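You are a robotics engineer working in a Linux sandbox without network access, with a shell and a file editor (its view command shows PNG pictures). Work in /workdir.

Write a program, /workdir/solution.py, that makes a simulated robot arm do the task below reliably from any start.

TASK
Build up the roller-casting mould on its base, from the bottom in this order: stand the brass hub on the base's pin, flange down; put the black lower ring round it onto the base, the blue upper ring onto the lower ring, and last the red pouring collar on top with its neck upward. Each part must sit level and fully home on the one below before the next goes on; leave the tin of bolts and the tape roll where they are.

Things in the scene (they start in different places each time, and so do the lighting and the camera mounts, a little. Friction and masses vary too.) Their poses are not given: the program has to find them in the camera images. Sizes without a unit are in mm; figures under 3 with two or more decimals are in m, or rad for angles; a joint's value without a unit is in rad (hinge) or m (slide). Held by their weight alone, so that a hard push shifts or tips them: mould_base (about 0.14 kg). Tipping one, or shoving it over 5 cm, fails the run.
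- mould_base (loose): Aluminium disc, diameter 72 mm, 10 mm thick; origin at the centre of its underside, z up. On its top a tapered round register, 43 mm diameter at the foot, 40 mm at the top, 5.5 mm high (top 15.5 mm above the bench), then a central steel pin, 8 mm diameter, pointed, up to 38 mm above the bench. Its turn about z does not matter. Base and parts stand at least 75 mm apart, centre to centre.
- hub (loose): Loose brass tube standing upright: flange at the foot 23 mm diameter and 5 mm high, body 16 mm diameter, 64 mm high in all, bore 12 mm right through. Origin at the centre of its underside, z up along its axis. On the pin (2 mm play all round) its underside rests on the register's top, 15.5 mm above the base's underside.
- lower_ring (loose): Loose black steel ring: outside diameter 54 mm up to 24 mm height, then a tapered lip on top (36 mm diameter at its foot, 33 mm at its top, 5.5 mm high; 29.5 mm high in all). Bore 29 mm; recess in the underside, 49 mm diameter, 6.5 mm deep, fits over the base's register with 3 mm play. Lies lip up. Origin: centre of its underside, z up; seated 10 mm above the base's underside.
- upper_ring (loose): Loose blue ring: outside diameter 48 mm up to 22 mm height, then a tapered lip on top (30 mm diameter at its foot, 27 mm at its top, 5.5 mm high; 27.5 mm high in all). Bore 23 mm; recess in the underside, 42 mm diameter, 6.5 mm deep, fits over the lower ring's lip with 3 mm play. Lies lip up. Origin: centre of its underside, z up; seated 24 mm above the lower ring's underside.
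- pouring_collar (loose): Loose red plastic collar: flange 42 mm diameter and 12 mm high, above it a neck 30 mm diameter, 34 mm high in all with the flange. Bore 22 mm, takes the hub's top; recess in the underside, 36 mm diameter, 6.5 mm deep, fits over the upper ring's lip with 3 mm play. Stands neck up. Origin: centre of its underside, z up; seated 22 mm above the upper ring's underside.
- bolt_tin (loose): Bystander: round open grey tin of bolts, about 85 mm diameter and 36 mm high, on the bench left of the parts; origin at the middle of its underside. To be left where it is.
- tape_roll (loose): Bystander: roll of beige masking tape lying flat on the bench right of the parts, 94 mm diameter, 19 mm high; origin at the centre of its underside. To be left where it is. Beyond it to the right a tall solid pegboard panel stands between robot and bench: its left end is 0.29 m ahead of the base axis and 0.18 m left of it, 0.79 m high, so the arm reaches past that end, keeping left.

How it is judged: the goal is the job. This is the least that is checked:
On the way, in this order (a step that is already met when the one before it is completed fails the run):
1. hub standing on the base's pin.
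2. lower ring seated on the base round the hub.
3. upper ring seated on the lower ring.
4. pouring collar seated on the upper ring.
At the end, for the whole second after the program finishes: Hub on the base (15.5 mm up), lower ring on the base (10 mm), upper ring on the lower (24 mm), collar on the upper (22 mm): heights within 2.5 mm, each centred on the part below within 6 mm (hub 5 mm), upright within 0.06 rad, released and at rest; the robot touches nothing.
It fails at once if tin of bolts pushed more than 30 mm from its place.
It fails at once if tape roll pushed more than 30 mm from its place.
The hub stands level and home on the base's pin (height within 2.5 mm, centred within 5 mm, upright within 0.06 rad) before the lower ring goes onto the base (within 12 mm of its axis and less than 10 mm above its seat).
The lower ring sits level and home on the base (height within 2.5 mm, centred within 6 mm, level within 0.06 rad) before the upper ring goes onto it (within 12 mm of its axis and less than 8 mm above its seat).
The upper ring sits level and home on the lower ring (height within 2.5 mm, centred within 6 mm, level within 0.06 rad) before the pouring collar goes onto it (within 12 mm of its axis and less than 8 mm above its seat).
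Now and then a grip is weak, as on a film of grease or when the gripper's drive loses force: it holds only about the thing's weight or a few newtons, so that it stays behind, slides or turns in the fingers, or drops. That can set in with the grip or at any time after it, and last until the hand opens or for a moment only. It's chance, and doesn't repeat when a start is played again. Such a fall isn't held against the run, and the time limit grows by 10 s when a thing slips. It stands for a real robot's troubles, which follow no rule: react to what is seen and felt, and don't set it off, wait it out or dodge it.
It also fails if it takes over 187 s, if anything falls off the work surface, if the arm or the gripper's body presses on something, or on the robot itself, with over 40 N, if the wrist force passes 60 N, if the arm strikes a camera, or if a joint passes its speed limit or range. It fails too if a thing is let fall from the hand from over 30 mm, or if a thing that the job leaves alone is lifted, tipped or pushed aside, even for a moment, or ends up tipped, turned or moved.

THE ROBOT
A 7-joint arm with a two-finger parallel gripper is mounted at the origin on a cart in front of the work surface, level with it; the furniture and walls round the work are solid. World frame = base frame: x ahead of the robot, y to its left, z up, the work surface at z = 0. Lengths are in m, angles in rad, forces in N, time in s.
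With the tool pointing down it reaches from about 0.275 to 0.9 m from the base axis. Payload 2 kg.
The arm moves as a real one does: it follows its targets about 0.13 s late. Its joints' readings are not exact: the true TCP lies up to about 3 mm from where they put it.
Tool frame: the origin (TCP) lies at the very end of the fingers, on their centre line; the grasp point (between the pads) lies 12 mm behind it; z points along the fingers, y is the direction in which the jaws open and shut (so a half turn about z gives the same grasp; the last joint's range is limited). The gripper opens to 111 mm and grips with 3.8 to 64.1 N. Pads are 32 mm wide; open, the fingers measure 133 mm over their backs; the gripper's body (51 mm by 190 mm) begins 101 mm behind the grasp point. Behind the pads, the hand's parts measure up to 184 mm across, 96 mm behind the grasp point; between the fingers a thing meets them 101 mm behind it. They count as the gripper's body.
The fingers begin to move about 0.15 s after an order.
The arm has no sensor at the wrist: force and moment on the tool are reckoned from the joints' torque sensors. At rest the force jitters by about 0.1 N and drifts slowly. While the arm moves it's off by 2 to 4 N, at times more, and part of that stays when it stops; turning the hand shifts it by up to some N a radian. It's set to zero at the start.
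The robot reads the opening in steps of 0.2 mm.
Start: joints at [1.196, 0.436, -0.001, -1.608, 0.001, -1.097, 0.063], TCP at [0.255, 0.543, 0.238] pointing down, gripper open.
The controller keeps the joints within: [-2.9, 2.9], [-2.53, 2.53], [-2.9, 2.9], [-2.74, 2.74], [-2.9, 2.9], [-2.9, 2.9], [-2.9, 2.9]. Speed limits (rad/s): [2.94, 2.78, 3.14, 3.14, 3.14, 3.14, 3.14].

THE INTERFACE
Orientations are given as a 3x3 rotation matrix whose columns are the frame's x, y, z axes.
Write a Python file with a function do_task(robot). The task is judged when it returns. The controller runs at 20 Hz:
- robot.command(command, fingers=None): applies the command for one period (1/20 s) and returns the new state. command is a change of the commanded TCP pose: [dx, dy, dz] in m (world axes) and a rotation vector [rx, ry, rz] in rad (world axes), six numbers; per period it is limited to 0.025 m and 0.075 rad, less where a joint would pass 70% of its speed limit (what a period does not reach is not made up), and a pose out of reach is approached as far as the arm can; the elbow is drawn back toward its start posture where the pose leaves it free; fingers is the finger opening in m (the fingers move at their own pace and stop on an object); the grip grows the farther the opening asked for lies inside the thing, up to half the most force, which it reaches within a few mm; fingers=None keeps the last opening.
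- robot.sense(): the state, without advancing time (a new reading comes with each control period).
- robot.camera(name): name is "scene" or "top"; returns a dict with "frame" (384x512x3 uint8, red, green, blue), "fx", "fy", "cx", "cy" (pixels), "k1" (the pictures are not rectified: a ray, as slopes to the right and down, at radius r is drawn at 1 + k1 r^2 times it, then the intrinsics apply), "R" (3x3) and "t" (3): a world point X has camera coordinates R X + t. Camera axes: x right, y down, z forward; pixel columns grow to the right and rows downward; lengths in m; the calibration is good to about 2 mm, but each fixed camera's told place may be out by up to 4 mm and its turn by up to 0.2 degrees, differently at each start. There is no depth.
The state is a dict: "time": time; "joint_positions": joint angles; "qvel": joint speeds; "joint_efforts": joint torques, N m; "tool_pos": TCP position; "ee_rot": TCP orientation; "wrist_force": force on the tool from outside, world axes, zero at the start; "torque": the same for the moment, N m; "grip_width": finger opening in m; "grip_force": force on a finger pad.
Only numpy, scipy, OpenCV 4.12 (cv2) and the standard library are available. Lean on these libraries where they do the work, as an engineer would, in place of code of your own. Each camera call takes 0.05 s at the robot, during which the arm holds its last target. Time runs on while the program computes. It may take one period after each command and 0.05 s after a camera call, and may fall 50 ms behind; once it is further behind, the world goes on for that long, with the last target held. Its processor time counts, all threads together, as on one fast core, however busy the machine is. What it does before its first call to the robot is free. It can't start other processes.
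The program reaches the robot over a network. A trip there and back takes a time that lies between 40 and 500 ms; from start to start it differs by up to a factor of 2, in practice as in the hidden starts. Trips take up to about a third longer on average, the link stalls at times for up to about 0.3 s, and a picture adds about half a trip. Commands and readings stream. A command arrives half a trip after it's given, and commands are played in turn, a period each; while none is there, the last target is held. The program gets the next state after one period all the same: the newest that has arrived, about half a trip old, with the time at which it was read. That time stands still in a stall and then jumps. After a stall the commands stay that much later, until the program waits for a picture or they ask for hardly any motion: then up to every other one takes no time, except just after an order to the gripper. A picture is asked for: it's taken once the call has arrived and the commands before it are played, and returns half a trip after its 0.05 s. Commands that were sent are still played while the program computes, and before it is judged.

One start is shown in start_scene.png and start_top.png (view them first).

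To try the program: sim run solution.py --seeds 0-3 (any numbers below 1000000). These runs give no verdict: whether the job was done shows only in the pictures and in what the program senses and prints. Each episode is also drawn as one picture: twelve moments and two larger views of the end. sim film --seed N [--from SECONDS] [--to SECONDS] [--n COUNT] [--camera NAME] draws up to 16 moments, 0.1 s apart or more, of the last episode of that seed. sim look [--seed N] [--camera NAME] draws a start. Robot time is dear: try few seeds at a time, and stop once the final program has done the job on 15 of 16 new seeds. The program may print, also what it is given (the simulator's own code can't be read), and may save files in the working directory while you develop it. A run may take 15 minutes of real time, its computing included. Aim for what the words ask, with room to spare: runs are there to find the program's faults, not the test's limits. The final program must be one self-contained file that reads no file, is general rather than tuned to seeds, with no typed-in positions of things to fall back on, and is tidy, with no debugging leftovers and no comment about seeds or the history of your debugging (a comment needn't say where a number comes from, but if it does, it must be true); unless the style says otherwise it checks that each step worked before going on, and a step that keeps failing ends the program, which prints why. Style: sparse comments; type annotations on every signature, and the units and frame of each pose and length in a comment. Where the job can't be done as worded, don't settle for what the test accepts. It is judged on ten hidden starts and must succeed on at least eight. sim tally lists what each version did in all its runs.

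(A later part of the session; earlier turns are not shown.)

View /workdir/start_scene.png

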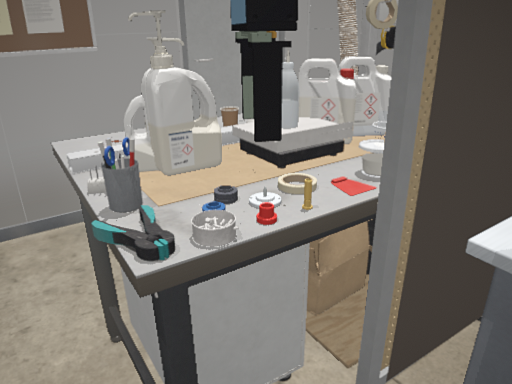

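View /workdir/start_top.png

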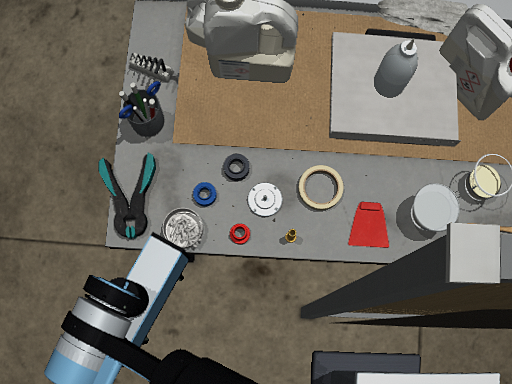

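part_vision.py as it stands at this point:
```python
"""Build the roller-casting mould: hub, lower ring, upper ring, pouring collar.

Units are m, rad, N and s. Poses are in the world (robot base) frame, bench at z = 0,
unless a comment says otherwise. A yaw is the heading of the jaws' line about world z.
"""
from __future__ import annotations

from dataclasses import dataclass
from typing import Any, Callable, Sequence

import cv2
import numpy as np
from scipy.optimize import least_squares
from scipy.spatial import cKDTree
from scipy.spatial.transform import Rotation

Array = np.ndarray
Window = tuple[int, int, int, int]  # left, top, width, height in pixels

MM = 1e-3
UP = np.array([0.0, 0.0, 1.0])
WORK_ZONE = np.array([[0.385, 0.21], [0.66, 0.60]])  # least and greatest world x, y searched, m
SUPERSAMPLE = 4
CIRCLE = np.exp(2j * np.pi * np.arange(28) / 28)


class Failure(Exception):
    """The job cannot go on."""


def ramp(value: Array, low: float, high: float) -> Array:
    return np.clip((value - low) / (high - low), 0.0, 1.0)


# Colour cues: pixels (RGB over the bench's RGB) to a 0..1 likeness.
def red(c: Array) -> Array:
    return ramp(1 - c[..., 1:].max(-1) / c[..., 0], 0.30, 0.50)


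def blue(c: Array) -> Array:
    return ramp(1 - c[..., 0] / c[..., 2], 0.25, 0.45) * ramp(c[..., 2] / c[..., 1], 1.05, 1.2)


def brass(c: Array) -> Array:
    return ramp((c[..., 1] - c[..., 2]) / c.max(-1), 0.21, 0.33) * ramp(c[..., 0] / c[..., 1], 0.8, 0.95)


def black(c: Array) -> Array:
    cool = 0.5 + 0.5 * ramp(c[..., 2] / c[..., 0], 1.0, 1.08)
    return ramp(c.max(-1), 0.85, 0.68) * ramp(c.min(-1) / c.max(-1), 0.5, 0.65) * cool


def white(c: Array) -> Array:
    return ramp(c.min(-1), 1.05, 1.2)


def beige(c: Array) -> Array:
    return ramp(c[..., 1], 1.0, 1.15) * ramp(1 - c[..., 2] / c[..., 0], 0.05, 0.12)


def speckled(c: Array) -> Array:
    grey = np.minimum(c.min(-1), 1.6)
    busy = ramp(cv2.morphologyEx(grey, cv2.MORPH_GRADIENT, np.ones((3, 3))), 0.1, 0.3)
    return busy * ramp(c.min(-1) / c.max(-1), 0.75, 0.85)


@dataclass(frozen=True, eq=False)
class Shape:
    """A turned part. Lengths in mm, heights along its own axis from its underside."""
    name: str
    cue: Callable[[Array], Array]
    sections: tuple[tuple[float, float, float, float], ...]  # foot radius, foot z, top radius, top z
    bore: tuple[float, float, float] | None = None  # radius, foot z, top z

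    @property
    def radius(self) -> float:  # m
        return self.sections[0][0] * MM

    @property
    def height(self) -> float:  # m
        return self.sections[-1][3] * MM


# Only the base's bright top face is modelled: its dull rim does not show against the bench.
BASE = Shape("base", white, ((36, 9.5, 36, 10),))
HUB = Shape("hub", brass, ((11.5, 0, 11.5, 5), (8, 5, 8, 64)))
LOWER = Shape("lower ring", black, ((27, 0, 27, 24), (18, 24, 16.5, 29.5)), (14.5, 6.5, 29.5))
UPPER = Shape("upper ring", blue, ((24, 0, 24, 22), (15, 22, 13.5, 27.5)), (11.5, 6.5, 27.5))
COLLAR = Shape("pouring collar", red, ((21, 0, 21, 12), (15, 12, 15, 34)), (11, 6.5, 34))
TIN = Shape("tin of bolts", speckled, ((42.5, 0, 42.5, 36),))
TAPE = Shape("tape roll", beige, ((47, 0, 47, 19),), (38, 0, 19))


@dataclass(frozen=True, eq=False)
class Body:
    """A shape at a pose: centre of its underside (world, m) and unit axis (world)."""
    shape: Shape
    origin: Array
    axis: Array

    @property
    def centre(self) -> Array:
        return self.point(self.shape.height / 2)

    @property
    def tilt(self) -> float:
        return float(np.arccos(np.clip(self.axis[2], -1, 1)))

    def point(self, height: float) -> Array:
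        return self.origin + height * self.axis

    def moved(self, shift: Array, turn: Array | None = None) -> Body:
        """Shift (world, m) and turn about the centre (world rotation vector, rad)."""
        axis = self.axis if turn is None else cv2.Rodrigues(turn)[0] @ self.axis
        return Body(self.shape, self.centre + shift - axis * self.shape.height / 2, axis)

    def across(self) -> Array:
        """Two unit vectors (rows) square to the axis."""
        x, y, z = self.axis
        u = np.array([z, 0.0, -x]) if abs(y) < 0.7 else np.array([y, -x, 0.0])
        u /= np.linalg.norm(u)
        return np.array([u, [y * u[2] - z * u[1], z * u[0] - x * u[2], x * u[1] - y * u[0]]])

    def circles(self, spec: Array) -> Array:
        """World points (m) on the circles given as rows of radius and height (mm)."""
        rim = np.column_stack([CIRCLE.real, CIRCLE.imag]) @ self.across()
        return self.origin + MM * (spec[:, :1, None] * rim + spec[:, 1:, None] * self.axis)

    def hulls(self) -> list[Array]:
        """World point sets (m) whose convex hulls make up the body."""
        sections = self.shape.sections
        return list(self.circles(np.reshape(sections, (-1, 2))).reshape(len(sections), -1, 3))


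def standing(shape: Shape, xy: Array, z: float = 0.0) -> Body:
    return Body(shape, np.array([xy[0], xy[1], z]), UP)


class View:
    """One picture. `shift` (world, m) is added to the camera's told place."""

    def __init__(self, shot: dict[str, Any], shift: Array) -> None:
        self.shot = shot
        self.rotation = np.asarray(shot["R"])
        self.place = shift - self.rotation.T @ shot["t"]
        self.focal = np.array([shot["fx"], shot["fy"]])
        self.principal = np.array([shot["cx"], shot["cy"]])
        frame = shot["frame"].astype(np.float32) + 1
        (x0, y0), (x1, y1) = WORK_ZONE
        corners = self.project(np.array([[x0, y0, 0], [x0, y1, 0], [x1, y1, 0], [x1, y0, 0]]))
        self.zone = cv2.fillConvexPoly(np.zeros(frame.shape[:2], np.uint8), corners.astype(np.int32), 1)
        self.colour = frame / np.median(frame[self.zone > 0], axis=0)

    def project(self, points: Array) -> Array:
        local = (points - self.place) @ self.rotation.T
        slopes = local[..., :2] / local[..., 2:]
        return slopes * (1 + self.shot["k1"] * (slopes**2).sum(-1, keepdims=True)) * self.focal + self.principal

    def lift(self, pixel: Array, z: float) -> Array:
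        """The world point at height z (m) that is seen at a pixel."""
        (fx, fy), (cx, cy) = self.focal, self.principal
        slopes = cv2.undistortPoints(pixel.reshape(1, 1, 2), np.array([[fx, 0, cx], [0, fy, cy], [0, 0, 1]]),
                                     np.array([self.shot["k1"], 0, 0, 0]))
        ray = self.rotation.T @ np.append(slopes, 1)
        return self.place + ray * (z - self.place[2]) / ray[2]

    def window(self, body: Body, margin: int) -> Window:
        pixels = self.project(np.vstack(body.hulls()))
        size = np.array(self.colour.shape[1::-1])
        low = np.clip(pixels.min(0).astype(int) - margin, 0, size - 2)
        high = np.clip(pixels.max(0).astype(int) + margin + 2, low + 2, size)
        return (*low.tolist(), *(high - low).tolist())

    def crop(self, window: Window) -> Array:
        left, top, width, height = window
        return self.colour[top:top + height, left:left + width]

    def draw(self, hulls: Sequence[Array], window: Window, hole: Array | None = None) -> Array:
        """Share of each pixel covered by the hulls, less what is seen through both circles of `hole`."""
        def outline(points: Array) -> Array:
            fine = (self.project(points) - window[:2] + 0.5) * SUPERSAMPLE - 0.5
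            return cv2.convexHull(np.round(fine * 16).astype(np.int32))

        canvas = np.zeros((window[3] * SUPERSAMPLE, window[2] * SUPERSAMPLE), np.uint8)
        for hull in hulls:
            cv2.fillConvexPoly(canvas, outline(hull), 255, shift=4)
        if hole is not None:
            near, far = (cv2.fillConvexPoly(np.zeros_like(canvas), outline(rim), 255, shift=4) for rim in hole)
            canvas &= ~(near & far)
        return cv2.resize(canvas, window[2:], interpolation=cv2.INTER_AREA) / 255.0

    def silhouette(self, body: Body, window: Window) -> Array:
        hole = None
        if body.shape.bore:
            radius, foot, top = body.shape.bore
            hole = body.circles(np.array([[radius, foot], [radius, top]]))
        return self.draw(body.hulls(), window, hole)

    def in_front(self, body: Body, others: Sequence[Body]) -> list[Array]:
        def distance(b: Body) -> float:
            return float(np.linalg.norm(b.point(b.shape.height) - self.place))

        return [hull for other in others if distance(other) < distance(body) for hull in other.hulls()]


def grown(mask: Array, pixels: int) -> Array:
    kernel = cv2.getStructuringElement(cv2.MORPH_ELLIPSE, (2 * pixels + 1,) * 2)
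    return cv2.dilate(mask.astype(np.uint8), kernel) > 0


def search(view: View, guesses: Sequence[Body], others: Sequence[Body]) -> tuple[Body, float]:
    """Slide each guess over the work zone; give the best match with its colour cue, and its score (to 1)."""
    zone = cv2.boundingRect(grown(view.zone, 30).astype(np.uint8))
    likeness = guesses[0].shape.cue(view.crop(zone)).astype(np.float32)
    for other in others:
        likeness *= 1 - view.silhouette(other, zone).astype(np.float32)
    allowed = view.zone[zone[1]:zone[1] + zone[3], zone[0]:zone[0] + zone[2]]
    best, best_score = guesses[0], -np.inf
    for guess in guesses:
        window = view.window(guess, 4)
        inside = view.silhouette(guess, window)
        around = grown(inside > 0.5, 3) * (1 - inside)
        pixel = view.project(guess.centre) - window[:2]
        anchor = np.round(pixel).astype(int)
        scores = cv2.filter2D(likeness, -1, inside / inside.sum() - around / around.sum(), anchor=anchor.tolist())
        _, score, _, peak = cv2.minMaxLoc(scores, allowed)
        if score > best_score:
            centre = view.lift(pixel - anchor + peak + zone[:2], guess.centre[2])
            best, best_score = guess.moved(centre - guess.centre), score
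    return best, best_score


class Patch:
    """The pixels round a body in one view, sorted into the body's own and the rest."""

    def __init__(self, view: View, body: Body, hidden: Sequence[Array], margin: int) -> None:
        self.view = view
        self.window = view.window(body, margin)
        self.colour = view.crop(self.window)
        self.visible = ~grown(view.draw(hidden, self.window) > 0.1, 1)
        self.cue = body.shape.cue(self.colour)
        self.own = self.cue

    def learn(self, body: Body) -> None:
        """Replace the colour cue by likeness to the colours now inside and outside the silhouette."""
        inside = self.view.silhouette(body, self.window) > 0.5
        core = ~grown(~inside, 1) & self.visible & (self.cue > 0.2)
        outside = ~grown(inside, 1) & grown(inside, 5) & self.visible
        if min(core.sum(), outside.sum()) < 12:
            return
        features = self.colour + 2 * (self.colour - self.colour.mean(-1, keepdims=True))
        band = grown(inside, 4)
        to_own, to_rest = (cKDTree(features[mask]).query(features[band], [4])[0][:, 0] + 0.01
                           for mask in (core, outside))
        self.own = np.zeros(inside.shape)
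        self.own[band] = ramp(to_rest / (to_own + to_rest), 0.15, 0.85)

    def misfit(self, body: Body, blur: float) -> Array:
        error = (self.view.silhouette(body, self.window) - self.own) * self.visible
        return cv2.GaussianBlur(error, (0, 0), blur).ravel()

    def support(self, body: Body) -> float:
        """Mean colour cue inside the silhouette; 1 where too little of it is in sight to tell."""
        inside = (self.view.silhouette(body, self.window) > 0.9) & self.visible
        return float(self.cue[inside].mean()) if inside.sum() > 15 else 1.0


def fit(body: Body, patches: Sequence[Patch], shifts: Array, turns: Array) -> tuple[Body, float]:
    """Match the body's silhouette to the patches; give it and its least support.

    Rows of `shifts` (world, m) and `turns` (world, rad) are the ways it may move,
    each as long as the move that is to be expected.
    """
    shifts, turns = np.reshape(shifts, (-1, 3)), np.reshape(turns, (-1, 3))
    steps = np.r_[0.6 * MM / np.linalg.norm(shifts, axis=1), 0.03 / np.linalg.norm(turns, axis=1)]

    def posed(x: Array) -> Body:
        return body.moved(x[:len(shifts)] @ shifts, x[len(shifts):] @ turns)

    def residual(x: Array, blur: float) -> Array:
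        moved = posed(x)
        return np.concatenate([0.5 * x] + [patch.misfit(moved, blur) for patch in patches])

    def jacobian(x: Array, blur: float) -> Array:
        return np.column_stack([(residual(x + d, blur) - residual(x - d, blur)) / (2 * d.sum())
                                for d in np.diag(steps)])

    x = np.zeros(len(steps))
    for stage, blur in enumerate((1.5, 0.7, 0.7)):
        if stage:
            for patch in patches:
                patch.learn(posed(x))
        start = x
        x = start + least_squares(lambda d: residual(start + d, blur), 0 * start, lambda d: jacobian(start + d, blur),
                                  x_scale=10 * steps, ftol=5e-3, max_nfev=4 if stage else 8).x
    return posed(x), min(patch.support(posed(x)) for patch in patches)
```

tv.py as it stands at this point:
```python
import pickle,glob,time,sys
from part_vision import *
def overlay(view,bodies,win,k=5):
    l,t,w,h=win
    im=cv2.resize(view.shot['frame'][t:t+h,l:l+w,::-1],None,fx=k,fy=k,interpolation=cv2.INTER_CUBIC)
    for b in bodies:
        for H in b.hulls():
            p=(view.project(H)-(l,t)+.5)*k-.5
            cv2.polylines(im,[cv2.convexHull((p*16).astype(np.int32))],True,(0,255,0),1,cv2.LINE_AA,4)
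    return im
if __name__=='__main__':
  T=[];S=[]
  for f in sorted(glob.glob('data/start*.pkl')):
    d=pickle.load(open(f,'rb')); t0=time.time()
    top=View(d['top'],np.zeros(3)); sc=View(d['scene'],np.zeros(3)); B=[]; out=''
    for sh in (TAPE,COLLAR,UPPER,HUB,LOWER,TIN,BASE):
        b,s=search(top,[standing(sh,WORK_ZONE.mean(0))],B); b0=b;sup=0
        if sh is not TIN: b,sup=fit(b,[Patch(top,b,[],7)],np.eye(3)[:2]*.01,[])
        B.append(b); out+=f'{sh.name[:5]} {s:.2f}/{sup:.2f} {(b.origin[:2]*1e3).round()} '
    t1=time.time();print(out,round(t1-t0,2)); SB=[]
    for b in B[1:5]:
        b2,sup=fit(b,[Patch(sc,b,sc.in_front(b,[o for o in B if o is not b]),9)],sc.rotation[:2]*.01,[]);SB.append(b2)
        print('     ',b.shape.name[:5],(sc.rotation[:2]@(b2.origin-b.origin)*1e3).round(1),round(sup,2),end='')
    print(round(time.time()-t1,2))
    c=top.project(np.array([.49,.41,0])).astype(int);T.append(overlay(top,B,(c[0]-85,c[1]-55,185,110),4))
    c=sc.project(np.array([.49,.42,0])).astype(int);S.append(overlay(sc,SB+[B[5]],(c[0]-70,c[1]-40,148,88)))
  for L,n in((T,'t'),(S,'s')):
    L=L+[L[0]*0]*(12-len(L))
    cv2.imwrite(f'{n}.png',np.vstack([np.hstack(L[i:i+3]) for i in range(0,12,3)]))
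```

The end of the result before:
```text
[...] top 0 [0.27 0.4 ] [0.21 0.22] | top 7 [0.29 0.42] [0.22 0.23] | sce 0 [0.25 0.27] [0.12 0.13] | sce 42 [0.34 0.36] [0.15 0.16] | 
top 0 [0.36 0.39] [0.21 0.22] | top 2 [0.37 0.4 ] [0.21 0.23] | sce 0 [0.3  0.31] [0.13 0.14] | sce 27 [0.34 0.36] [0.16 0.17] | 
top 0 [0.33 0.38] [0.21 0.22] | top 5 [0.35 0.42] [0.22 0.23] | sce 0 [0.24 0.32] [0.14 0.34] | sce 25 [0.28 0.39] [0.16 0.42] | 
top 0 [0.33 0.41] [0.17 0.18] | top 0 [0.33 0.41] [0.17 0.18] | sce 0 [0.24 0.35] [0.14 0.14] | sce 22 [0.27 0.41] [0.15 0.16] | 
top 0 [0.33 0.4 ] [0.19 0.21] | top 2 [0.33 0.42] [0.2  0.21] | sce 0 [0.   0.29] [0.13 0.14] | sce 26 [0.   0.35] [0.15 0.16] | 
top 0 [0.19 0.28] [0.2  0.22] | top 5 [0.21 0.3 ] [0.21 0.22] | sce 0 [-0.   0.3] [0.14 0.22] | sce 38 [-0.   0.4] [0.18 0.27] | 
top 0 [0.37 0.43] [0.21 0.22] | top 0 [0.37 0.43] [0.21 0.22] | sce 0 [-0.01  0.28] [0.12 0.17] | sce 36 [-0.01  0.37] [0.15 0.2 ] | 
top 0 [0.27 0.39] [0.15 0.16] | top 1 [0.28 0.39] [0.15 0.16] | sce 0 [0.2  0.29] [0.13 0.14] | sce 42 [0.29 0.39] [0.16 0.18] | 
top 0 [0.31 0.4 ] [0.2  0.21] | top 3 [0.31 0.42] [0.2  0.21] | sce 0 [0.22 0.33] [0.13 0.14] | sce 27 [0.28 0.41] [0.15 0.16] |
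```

```bash
cd /workdir; python3 - <<'E'
s=open('part_vision.py').read()
s=s.replace("0.21, 0.33) * ramp(c[..., 0] / c[..., 1], 0.8, 0.95)","0.18, 0.29) * ramp(c[..., 0] / c[..., 1], 0.8, 0.95)")
s=s.replace("""        frame = shot["frame"].astype(np.float32) + 1
""","""        haze = np.percentile(shot["frame"][::4, ::4].min(-1), 0.5)
        frame = np.maximum(shot["frame"] - haze, 4).astype(np.float32)
""")
a=s.index("def speckled");b=s.index("@dataclass(frozen=True, eq=False)\nclass Shape")
s=s[:a]+'''def bright_line(c: Array) -> Array:
    ridge = cv2.morphologyEx(c.min(-1), cv2.MORPH_TOPHAT, np.ones((3, 3)))
    return ramp(ridge, 0.03, 0.2) * ramp(c.min(-1), 0.7, 0.9)


'''+s[b:]
s=s.replace('TIN = Shape("tin of bolts", speckled, ((42.5, 0, 42.5, 36),))','TIN = Shape("tin of bolts", bright_line, ((42.5, 0, 42.5, 36),))\nTIN_RIM = Shape("tin of bolts", bright_line, ((41, 35.9, 41, 36),), (38, 35.9, 36))')
open('part_vision.py','w').write(s)
s=open('tv.py').read()
s=s.replace("LOWER,TIN,BASE","LOWER,BASE,TIN_RIM").replace("if sh is not TIN: b,sup","if sh is TIN_RIM: b=standing(TIN,b.origin)\n        else: b,sup").replace("B[5]","B[6]")
open('tv.py','w').write(s)
E
OMP_NUM_THREADS=1 python3 tv.py
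```

View /workdir/t.png

```text
tape  0.71/0.89 [553. 266.] pouri 0.85/1.00 [423. 422.] upper 0.89/1.00 [561. 439.] hub 0.83/1.00 [494. 374.] lower 0.79/0.98 [502. 498.] base 0.80/0.88 [417. 323.] tin o 0.32/0.00 [419. 529.]  0.27
      pouri [ 1.6 -0.6] 0.97      upper [1.8 1.1] 0.97      hub [1.1 2.5] 0.94      lower [3.  0.5] 0.880.08
tape  0.73/0.89 [546. 250.] pouri 0.88/1.00 [571. 428.] upper 0.89/1.00 [509. 500.] hub 0.73/1.00 [424. 313.] lower 0.82/0.99 [506. 370.] base 0.86/0.94 [432. 422.] tin o 0.21/0.00 [418. 517.]  0.24
      pouri [5.3 2.2] 0.97      upper [5.9 2.7] 0.99      hub [5.9 1.6] 0.98      lower [5.9 2.9] 0.890.09
tape  0.71/0.85 [537. 268.] pouri 0.85/1.00 [568. 434.] upper 0.87/0.99 [432. 421.] hub 0.87/1.00 [507. 372.] lower 0.68/1.00 [422. 314.] base 0.78/0.85 [507. 500.] tin o 0.29/0.00 [424. 529.]  0.26
      pouri [0.6 5.9] 0.97      upper [1.  5.6] 0.99      hub [0.5 6.6] 0.96      lower [1.6 5.9] 0.970.07
tape  0.71/0.88 [554. 253.] pouri 0.89/1.00 [499. 368.] upper 0.90/1.00 [507. 491.] hub 0.87/0.98 [565. 430.] lower 0.86/0.98 [424. 414.] base 0.86/0.92 [417. 310.] tin o 0.24/0.00 [408. 533.]  0.24
      pouri [-3.9  0.9] 0.99      upper [-4.6  0.6] 0.99      hub [-4.3 -0.2] 0.97      lower [-4.1 -0.4] 0.960.07
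tape  0.56/0.68 [545. 265.] pouri 0.89/1.00 [498. 370.] upper 0.88/0.98 [500. 501.] hub 0.73/0.98 [421. 318.] lower 0.86/0.98 [563. 436.] base 0.82/0.88 [422. 417.] tin o 0.21/0.00 [418. 523.]  0.28
      pouri [-3.8 -2.4] 0.9      upper [-1.8 -1.6] 0.97      hub [-4.3 -2. ] 0.9      lower [-4.5 -0.6] 0.930.07
tape  0.67/0.82 [534. 255.] pouri 0.85/0.99 [419. 316.] upper 0.85/0.99 [560. 434.] hub 0.80/0.99 [503. 497.] lower 0.85/0.98 [423. 417.] base 0.83/0.89 [498. 374.] tin o 0.30/0.00 [414. 539.]  0.25
      pouri [-2.6 -3. ] 0.94      upper [-3.7 -1.9] 0.94      hub [-2.9 -0.3] 0.93      lower [-3. -2.] 0.890.07
tape  0.75/0.90 [550. 254.] pouri 0.85/0.97 [432. 418.] upper 0.83/0.92 [498. 366.] hub 0.60/0.79 [508. 493.] lower 0.67/0.85 [562. 435.] base 0.83/0.89 [422. 313.] tin o 0.23/0.00 [420. 513.]  0.27
      pouri [-2.8 -2.3] 0.99      upper [-2.7 -0.9] 0.97      hub [-2.4 -0.8] 0.98      lower [-2.9 -1.4] 0.780.08
tape  0.72/0.86 [525. 255.] pouri 0.83/0.99 [427. 422.] upper 0.90/0.99 [423. 319.] hub 0.79/1.00 [509. 497.] lower 0.84/0.99 [564. 432.] base 0.84/0.90 [505. 373.] tin o 0.26/0.00 [416. 522.]  0.3
      pouri [2.4 3.1] 0.94      upper [2.5 2.9] 0.94      hub [2.4 4.8] 0.99      lower [1.9 3.4] 0.650.09
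tape  0.44/0.53 [522. 243.] pouri 0.90/1.00 [497. 370.] upper 0.89/0.98 [562. 428.] hub 0.69/0.96 [417. 318.] lower 0.85/0.98 [429. 416.] base 0.79/0.89 [501. 496.] tin o 0.27/0.00 [419. 517.]  0.27
      pouri [-3.3 -2.2] 0.99      upper [-3.3 -3.2] 0.93      hub [-3.4 -3.3] 0.94      lower [-3.3 -2.6] 0.840.11
tape  0.71/0.88 [558. 268.] pouri 0.86/1.00 [504. 373.] upper 0.87/1.00 [507. 498.] hub 0.74/1.00 [428. 315.] lower 0.72/0.97 [566. 436.] base 0.84/0.92 [434. 423.] tin o 0.29/0.00 [422. 537.]  0.35
      pouri [4.6 3. ] 0.94      upper [4.8 2.2] 0.99      hub [4.9 2.8] 0.93      lower [3.9 3.7] 0.960.11
```

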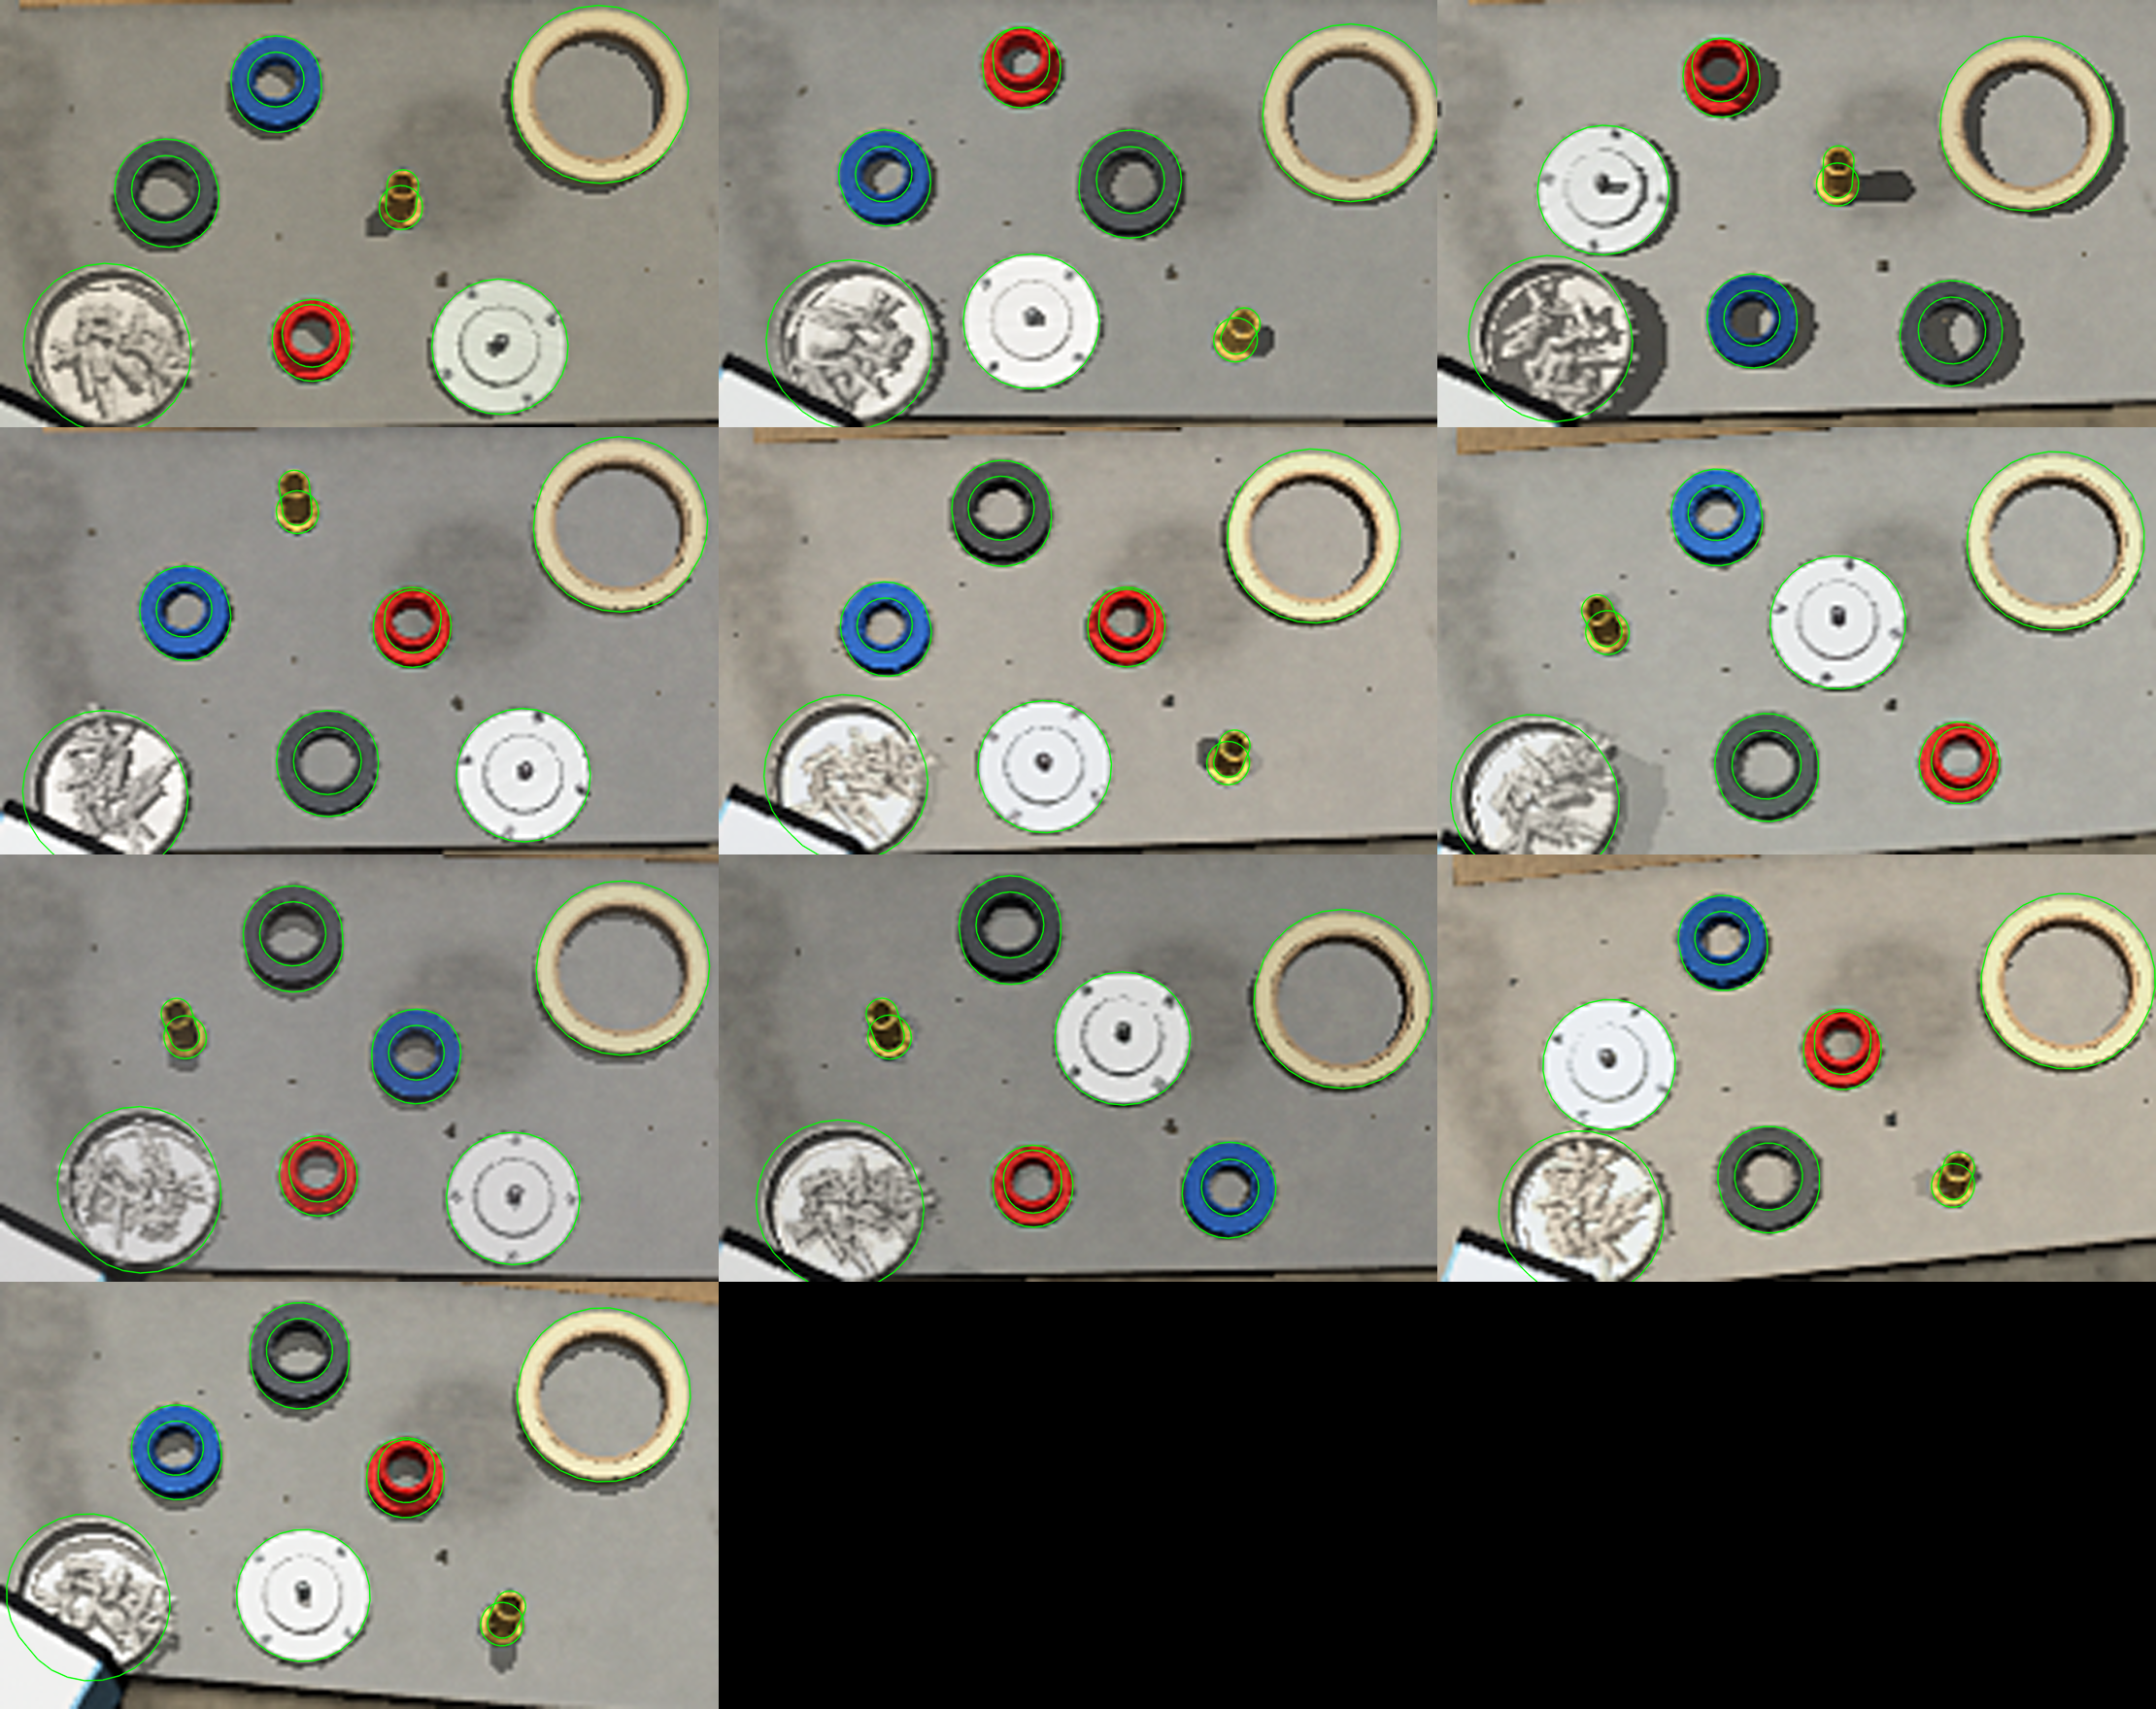

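```bash
cd /workdir; python3 - <<'E'
s=open('part_vision.py').read()
s=s.replace("((41, 35.9, 41, 36),), (38, 35.9, 36))","((40, 35.9, 40, 36),), (37, 35.9, 36))")
s=s.replace("ramp(c[..., 1], 1.0, 1.15) * ramp(1 - c[..., 2] / c[..., 0], 0.05, 0.12)","ramp(c[..., 1], 1.0, 1.1) * ramp(1 - c[..., 2] / c[..., 0], 0.04, 0.09)")
open('part_vision.py','w').write(s)
E
cat > part_task.py <<'E'


RATE = 20  # control periods per second
PARK = np.array([0.23, 0.53, 0.22])  # TCP (world, m) out of both cameras' way
EASY_YAW = -1.5
YAWS = np.arange(-3.6, -0.89, 0.05)  # turned this way, the elbow swings clear of the pegboard
TRAVEL_Z = 0.11  # TCP height over everything in the work zone, m
PAD_WIDTH, FINGER_THICKNESS = 32 * MM, 11 * MM
BITE = 6 * MM


@dataclass(frozen=True)
class Step:
    """How a part is handled. Lengths in m; heights are of its underside above the bench."""
    shape: Shape
    width: float  # where it is gripped
    tips: float  # finger tips above its underside
    carry: float
    ledges: tuple[float, ...]  # where it would catch if it were off centre
    seat: float


STEPS = (
    Step(HUB, 16 * MM, 18 * MM, 52 * MM, (34 * MM,), 15.5 * MM),
    Step(LOWER, 54 * MM, 6 * MM, 98 * MM, (73 * MM, 15 * MM), 10 * MM),
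    Step(UPPER, 48 * MM, 6 * MM, 96 * MM, (73 * MM, 39.5 * MM), 34 * MM),
    Step(COLLAR, 30 * MM, 17 * MM, 96 * MM, (73 * MM, 61.5 * MM), 56 * MM),
)


def pointing_down(yaw: float) -> Rotation:
    return Rotation.from_euler("xz", [np.pi, yaw + np.pi / 2])


class Arm:
    """Streams smooth moves and keeps track of the commanded TCP pose (world, m)."""

    def __init__(self, robot: Any) -> None:
        self.robot = robot
        self.state = robot.sense()
        self.position = np.array(self.state["tool_pos"])
        self.turn = Rotation.from_matrix(self.state["ee_rot"])
        self.opening = float(self.state["grip_width"])

    @property
    def tcp(self) -> Array:
        return np.array(self.state["tool_pos"])

    @property
    def push(self) -> float:
        return float(self.state["wrist_force"][2])

    def step(self, position: Array, turn: Rotation, fingers: float | None = None) -> None:
        self.state = self.robot.command(np.r_[position - self.position, (turn * self.turn.inv()).as_rotvec()], fingers)
        self.position, self.turn = position, turn
        if fingers is not None:
            self.opening = fingers

    def hold(self, seconds: float, until: Callable[[], bool] = lambda: False) -> bool:
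        for _ in range(round(seconds * RATE)):
            if until():
                return True
            self.step(self.position, self.turn)
        return until()

    def move(self, position: Array, turn: Rotation | None = None, speed: float = 0.35,
             stop: Callable[[], bool] = lambda: False) -> bool:
        start, start_turn = self.position, self.turn
        swing = np.zeros(3) if turn is None else (turn * start_turn.inv()).as_rotvec()
        distance = float(np.linalg.norm(position - start))
        seconds = max(1.6 * distance / speed, 1.6 * np.linalg.norm(swing) / 1.35, np.sqrt(5 * distance / (4 * speed)), 0.15)
        for share in (1 - np.cos(np.linspace(0, np.pi, int(seconds * RATE) + 2)[1:])) / 2:
            if stop():
                return False
            self.step(start + share * (position - start), Rotation.from_rotvec(share * swing) * start_turn)
        return True

    def move_z(self, z: float, speed: float = 0.2, stop: Callable[[], bool] = lambda: False) -> bool:
        return self.move(np.r_[self.position[:2], z], speed=speed, stop=stop)

    def arrived(self) -> bool:
        swing = (Rotation.from_matrix(self.state["ee_rot"]) * self.turn.inv()).magnitude()
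        return bool(np.linalg.norm(self.tcp - self.position) < 1.0 * MM and swing < 0.01)

    def press(self, z: float, speed: float, limit: float) -> bool:
        """Lower the TCP to z (m); stop and say so if it is pushed back by `limit` (N)."""
        rest = self.push

        def touching() -> bool:
            return self.push - rest > limit

        if self.move_z(z, speed, touching):
            self.hold(1.5, lambda: touching() or self.tcp[2] - z < 0.6 * MM)
        if not touching():
            return False
        self.step(np.r_[self.position[:2], max(self.position[2], self.tcp[2] - 0.5 * MM)], self.turn)
        return True

    def set_fingers(self, opening: float, speed: float = 0.06) -> None:
        for value in np.linspace(self.opening, opening, int(abs(opening - self.opening) / speed * RATE) + 2)[1:]:
            self.step(self.position, self.turn, float(value))

    def grip(self, width: float) -> bool:
        self.set_fingers(width - BITE, 0.04)
        self.hold(1.3, lambda: self.state["grip_force"] > 10)
        self.hold(0.2)
        return abs(self.state["grip_width"] - width) < 2 * MM

    def release(self, opening: float) -> None:
        self.set_fingers(opening)
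        self.hold(1.5, lambda: self.state["grip_width"] > opening - 3 * MM)

    def fingers(self) -> list[Array]:
        """Corner points (world, m) of both fingers, with a margin."""
        half = self.state["grip_width"] / 2
        side = PAD_WIDTH / 2 + MM
        return [self.tcp + self.turn.apply([[x, sign * y, z] for x in (-side, side)
                                            for y in (half, half + FINGER_THICKNESS) for z in (2 * MM, -0.11)])
                for sign in (-1, 1)]


def clearance(xy: Array, tips: float, opening: float, yaws: Array, others: Sequence[Body]) -> Array:
    """Gap (m) between the fingers, tips at height `tips` (m) over world xy, and the others, for each yaw."""
    points = np.vstack([hull for other in others for hull in other.hulls()])
    points = points[points[:, 2] > tips - 4 * MM, :2] - xy
    local = (points[:, 0] + 1j * points[:, 1]) * np.exp(-1j * yaws)[:, None]
    along = np.abs(np.abs(local.real) - (opening + FINGER_THICKNESS) / 2) - FINGER_THICKNESS / 2
    across = np.abs(local.imag) - PAD_WIDTH / 2
    return np.hypot(np.maximum(along, 0), np.maximum(across, 0)).min(1, initial=1.0)


def best_yaw(yaws: Array, gaps: Array, wanted: float) -> float:
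    return float(yaws[np.argmax(np.minimum(gaps, 10 * MM) - 2 * MM * np.abs(yaws - wanted))])


class Job:
    def __init__(self, robot: Any) -> None:
        self.robot = robot
        self.arm = Arm(robot)
        self.shifts = {"top": np.zeros(3), "scene": np.zeros(3)}
        self.views: dict[str, View] = {}
        self.things: dict[Shape, Body] = {}

    def others(self, shape: Shape) -> list[Body]:
        return [body for key, body in self.things.items() if key is not shape]

    def look(self, name: str) -> View:
        self.views[name] = View(self.robot.camera(name), self.shifts[name])
        self.arm.state = self.robot.sense()
        return self.views[name]

    def patch(self, name: str, body: Body, margin: int = 7, hidden: Sequence[Array] = ()) -> Patch:
        view = self.views[name]
        return Patch(view, body, view.in_front(body, self.others(body.shape)) + list(hidden), margin)

    def park(self) -> None:
        self.arm.move_z(max(self.arm.position[2], TRAVEL_Z), 0.3)
        self.arm.move(PARK, pointing_down(EASY_YAW))
        self.arm.hold(0.15)

    def track(self, shape: Shape) -> float:
        body = self.things[shape]
        self.things[shape], support = fit(body, [self.patch("top", body)], np.eye(3)[:2] * 0.01, [])
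        return support

    def survey(self) -> None:
        self.park()
        top = self.look("top")
        for shape in (TAPE, COLLAR, UPPER, HUB, LOWER, BASE, TIN_RIM):
            body, score = search(top, [standing(shape, WORK_ZONE.mean(0))], self.others(shape))
            if shape is TIN_RIM:
                self.things[TIN] = standing(TIN, body.origin)
            else:
                self.things[shape] = body
                self.track(shape)
            print(shape.name, round(score, 2), (body.origin * 1e3).round(1))

    def calibrate(self) -> None:
        arm, step = self.arm, STEPS[-1]
        xy = self.things[step.shape].origin[:2]
        opening = step.width + 26 * MM
        yaws = YAWS[YAWS - np.pi / 2 >= YAWS[0]]
        gaps = np.minimum(*(clearance(xy, step.tips, opening, yaws - turn, self.others(step.shape)) for turn in (0, np.pi / 2)))
        first = best_yaw(yaws, gaps, EASY_YAW)
        print("cal gap", gaps.max())
        arm.set_fingers(opening, 10)
        rows = []
        arm.move(np.r_[xy, TRAVEL_Z], pointing_down(first - np.pi / 2))
        for yaw in (first - np.pi / 2, first):
            if rows:
                arm.move_z(0.07)
                arm.move(arm.position, pointing_down(yaw))
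            arm.move_z(0.045)
            if arm.press(step.tips, 0.08, 8):
                raise Failure("blocked")
            print("grip", arm.grip(step.width), arm.state["grip_width"], arm.state["grip_force"])
            jaw = np.array([np.cos(yaw), np.sin(yaw)])
            rows.append(jaw * (jaw @ arm.tcp[:2]))
            arm.release(opening)
        self.park()
        self.look("top")
        self.track(step.shape)
        shift = np.r_[sum(rows) - self.things[step.shape].origin[:2], 0]
        print("top shift", shift * 1e3)
        self.shifts["top"] = shift
        self.things = {shape: body.moved(shift) for shape, body in self.things.items()}
        self.views["top"] = View(self.views["top"].shot, shift)
        for shape in (BASE, HUB, LOWER, UPPER):
            self.track(shape)
        scene = self.look("scene")
        errors = []
        for step in STEPS:
            body = self.things[step.shape]
            errors.append(body.origin - fit(body, [self.patch("scene", body, 9)], scene.rotation[:2] * 0.01, [])[0].origin)
        print("scene", (np.array(errors) @ scene.rotation[:2].T * 1e3).round(1).tolist())
        self.shifts["scene"] = np.median(errors, axis=0)

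    def inspect(self, shape: Shape, offset: Array) -> None:
        self.arm.hold(0.2)
        self.look("scene")
        arm = self.arm
        body = Body(shape, arm.tcp + arm.turn.apply(offset), UP)
        pad, jaw, _ = arm.turn.as_matrix().T
        seen, support = fit(body, [self.patch("scene", body, 12, arm.fingers())],
                            np.array([UP * 8 * MM, pad * 2 * MM, jaw * 0.5 * MM]), jaw * 0.1)
        print("  in hand", (arm.turn.inv().apply(seen.centre - body.centre) * 1e3).round(1), round(seen.tilt, 3), round(support, 2),
              arm.state["grip_width"], arm.state["grip_force"])

    def build(self, step: Step) -> None:
        arm, shape = self.arm, step.shape
        xy = self.things[shape].origin[:2]
        target = self.things[BASE].origin[:2]
        opening = step.width + 12 * MM
        yaw = best_yaw(YAWS, clearance(xy, step.tips, opening, YAWS, self.others(shape)), EASY_YAW)
        around = [body for body in self.others(shape) if np.linalg.norm(body.origin[:2] - target) > 0.02]
        place_yaw = best_yaw(YAWS, clearance(target, step.seat + step.tips, opening, YAWS, around), yaw)
        print(shape.name, round(arm.state["time"], 1), "yaws", round(yaw, 2), round(place_yaw, 2))
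        arm.set_fingers(opening, 10)
        arm.move(np.r_[xy, TRAVEL_Z], pointing_down(yaw))
        arm.move_z(shape.height + 10 * MM)
        if arm.press(step.tips, 0.08, 8):
            raise Failure("blocked")
        if not arm.grip(step.width):
            raise Failure("missed")
        offset = arm.turn.inv().apply(np.r_[xy, 0] - arm.tcp) * [1, 0, 1]
        lift = arm.position[2]
        arm.move_z(step.carry + lift, 0.15)
        self.inspect(shape, offset)
        turn = pointing_down(place_yaw)
        goal = np.r_[target - turn.apply(offset)[:2], step.carry + lift]
        arm.move(goal, turn, 0.2)
        self.inspect(shape, offset)
        print("  track", ((arm.tcp - goal) * 1e3).round(2))
        arm.step(arm.position + (goal - arm.tcp) * [1, 1, 0], turn)
        for ledge in step.ledges:
            rest = arm.push
            hit = arm.press(ledge - 2.5 * MM + lift, 0.08, 6)
            print("  ledge", hit, ((arm.tcp - goal)[:2] * 1e3).round(2), round(arm.push - rest, 1))
            if hit:
                raise Failure("jam")
        for depth in (-1.5, 0.5, 1.7):
            rest = arm.push
            hit = arm.press(step.seat - depth * MM + lift, 0.05, 4)
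            if hit:
                break
        print("  seat", hit, depth, round((arm.tcp[2] - lift - step.seat) * 1e3, 2), round(arm.push - rest, 1))
        arm.release(opening)
        self.park()
        self.look("top")
        self.look("scene")
        self.things[shape] = body = standing(shape, target, step.seat)
        self.track(BASE)
        seen, support = fit(body, [self.patch(name, body) for name in self.views], np.eye(3) * 4 * MM, np.eye(3)[:2] * 0.08)
        print("  placed", ((seen.centre - body.centre) * 1e3).round(1), round(seen.tilt, 3), round(support, 2),
              "base moved", ((self.things[BASE].origin[:2] - target) * 1e3).round(1))
        self.things[shape] = standing(shape, seen.centre, step.seat)


def do_task(robot: Any) -> None:
    job = Job(robot)
    try:
        job.survey()
        job.calibrate()
        for step in STEPS:
            job.build(step)
    except Failure as failure:
        print(f"Stopped: {failure}")
E
cat > part_rec.py <<'E'


_do_task = do_task
class _Rec:
    def __init__(s, r): s.r=r; s.log=[]
    def sense(s):
        x=s.r.sense(); s.log.append(('sense',None,x)); return x
    def command(s,c,f=None):
        x=s.r.command(c,f); s.log.append(('cmd',(np.array(c),f),x)); return x
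    def camera(s,n):
        x=s.r.camera(n); s.log.append(('cam',n,x)); return x
def do_task(robot):
    import pickle,time,os
    r=_Rec(robot)
    try: _do_task(r)
    finally:
        n=f'data/run_{int(time.time())%1000000}_{os.getpid()}.pkl'; print(n); pickle.dump(r.log,open(n,'wb'))
E
cat > mk.sh <<'E'
cat part_vision.py part_task.py > solution.py; cat solution.py part_rec.py > dev.py
E
sh mk.sh; python3 -c "
from solution import *
print(pointing_down(-0.4387).as_matrix())"; sim run dev.py --seeds 0-1
```

```text
[[ 4.24762928e-01  9.05304620e-01  1.10867840e-16]
 [ 9.05304620e-01 -4.24762928e-01 -5.20184561e-17]
 [ 0.00000000e+00  1.22464680e-16 -1.00000000e+00]]
seed 0: stopped at 11.21 s: the arm or the gripper's body pressed on something with over 40 N (arm forearm on peg_panel_c0) (11.21 s, 0.17 s of it while the program computed)
  peaks (forces smoothed over 0.04 s; joint_speed as a share of its limit): {'wrist_N': 2.26, 'joint_speed': 0.38}
  printed:
    tape roll 0.74 [546.8 250.    0. ]
    pouring collar 0.88 [571.4 428.1  -0. ]
    upper ring 0.89 [509.4 500.2  -0. ]
    hub 0.73 [425.8 313.7   0. ]
    lower ring 0.82 [505.8 369.8   0. ]
    base 0.86 [431.9 421.2  -0. ]
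    tin of bolts 0.23 [415.7 518.9   0. ]
    cal gap 0.023648666530743205
    grip True 0.029484 32.04945693762056
    data/run_219476_1291.pkl
seed 1: ran (87.58 s, 0.51 s of it while the program computed)
  peaks (forces smoothed over 0.04 s; joint_speed as a share of its limit): {'wrist_N': 10.62, 'joint_speed': 0.37}
  printed:
    tape roll 0.71 [552.2 266.6   0. ]
    pouring collar 0.85 [423. 423.  -0.]
    upper ring 0.89 [561.4 439.7  -0. ]
    hub 0.83 [494.9 373.    0. ]
    lower ring 0.79 [501.1 498.2   0. ]
    base 0.8 [418.2 322.5  -0. ]
    tin of bolts 0.21 [420.8 529.1   0. ]
    cal gap 0.025394287859871585
    grip True 0.028548 32.05016894848086
    grip True 0.028548 32.04861603328027
    top shift [ 1.23759231 -2.98982121  0.        ]
    scene [[0.6, -3.3], [-0.9, -1.5], [-0.0, -2.0], [0.1, -0.7]]
    hub 18.8 yaws -1.5 -1.5
      in hand [ 0.2 -0.  -2.4] 0.045 0.96 0.01521 32.04955716384575
      in hand [ 1.  -0.1 -1.9] 0.048 0.95 0.01521 32.04881894518621
      track [0.86 0.72 0.65]
      ledge False [-1.12 -0.66] 0.1
      seat True 0.5 0.21 11.7
      placed [ 0.1  0.4 -0.2] 0.028 0.91 base moved [-0.  0.]
    lower ring 33.9 yaws -1.5 -1.5
      in hand [ 2.8 -0.1 -1.5] 0.334 0.0 0.04797 0.0
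      in hand [  0.3   0.  -12.1] 0.291 0.69 0.04797 0.0
      track [0.74 0.33 0.45]
      ledge False [-0.84 -0.29] 3.3
      ledge False [-0.62 -0.06] -1.6
      seat False 1.7 -1.27 0.4
      placed [-0.7 -4.1  6.9] 0.11 0.01 base moved [0. 0.]
    upper ring 51.9 yaws -1.5 -1.5
      in hand [ 0.6 -0.1 -0.4] 0.096 1.0 0.0468 32.048599175177515
      in hand [ 1.4 -0.1 -1.8] 0.037 1.0 0.0468 32.048347452655435
      track [0.68 0.65 0.6 ]
      ledge False [-0.9  -0.69] 1.7
      ledge False [-0.81 -0.51] 0.1
      seat False 1.7 -1.15 -0.1
      placed [  0.3   0.4 -23.6] 0.059 0.94 base moved [-0.2 -0.1]
    pouring collar 69.8 yaws -1.5 -1.5
      in hand [-0.1 -0.  -2.3] 0.028 0.99 0.028548 32.048391764983535
      in hand [ 0.4  0.  -2.2] 0.056 0.97 0.028548 32.047638127114624
      track [0.51 0.94 0.67]
      ledge False [-0.49 -1.33] 1.9
      ledge False [-0.59 -0.93] -0.3
      seat False 1.7 -1.15 -0.5
      placed [ -0.9  -1.5 -28. ] 0.003 0.93 base moved [-0.  -0.1]
    data/run_219648_1292.pkl
seed 0 drawn, picture: /workdir/pics/film_13_0.png
seed 1 drawn, picture: /workdir/pics/film_13_1.png
2 run
```

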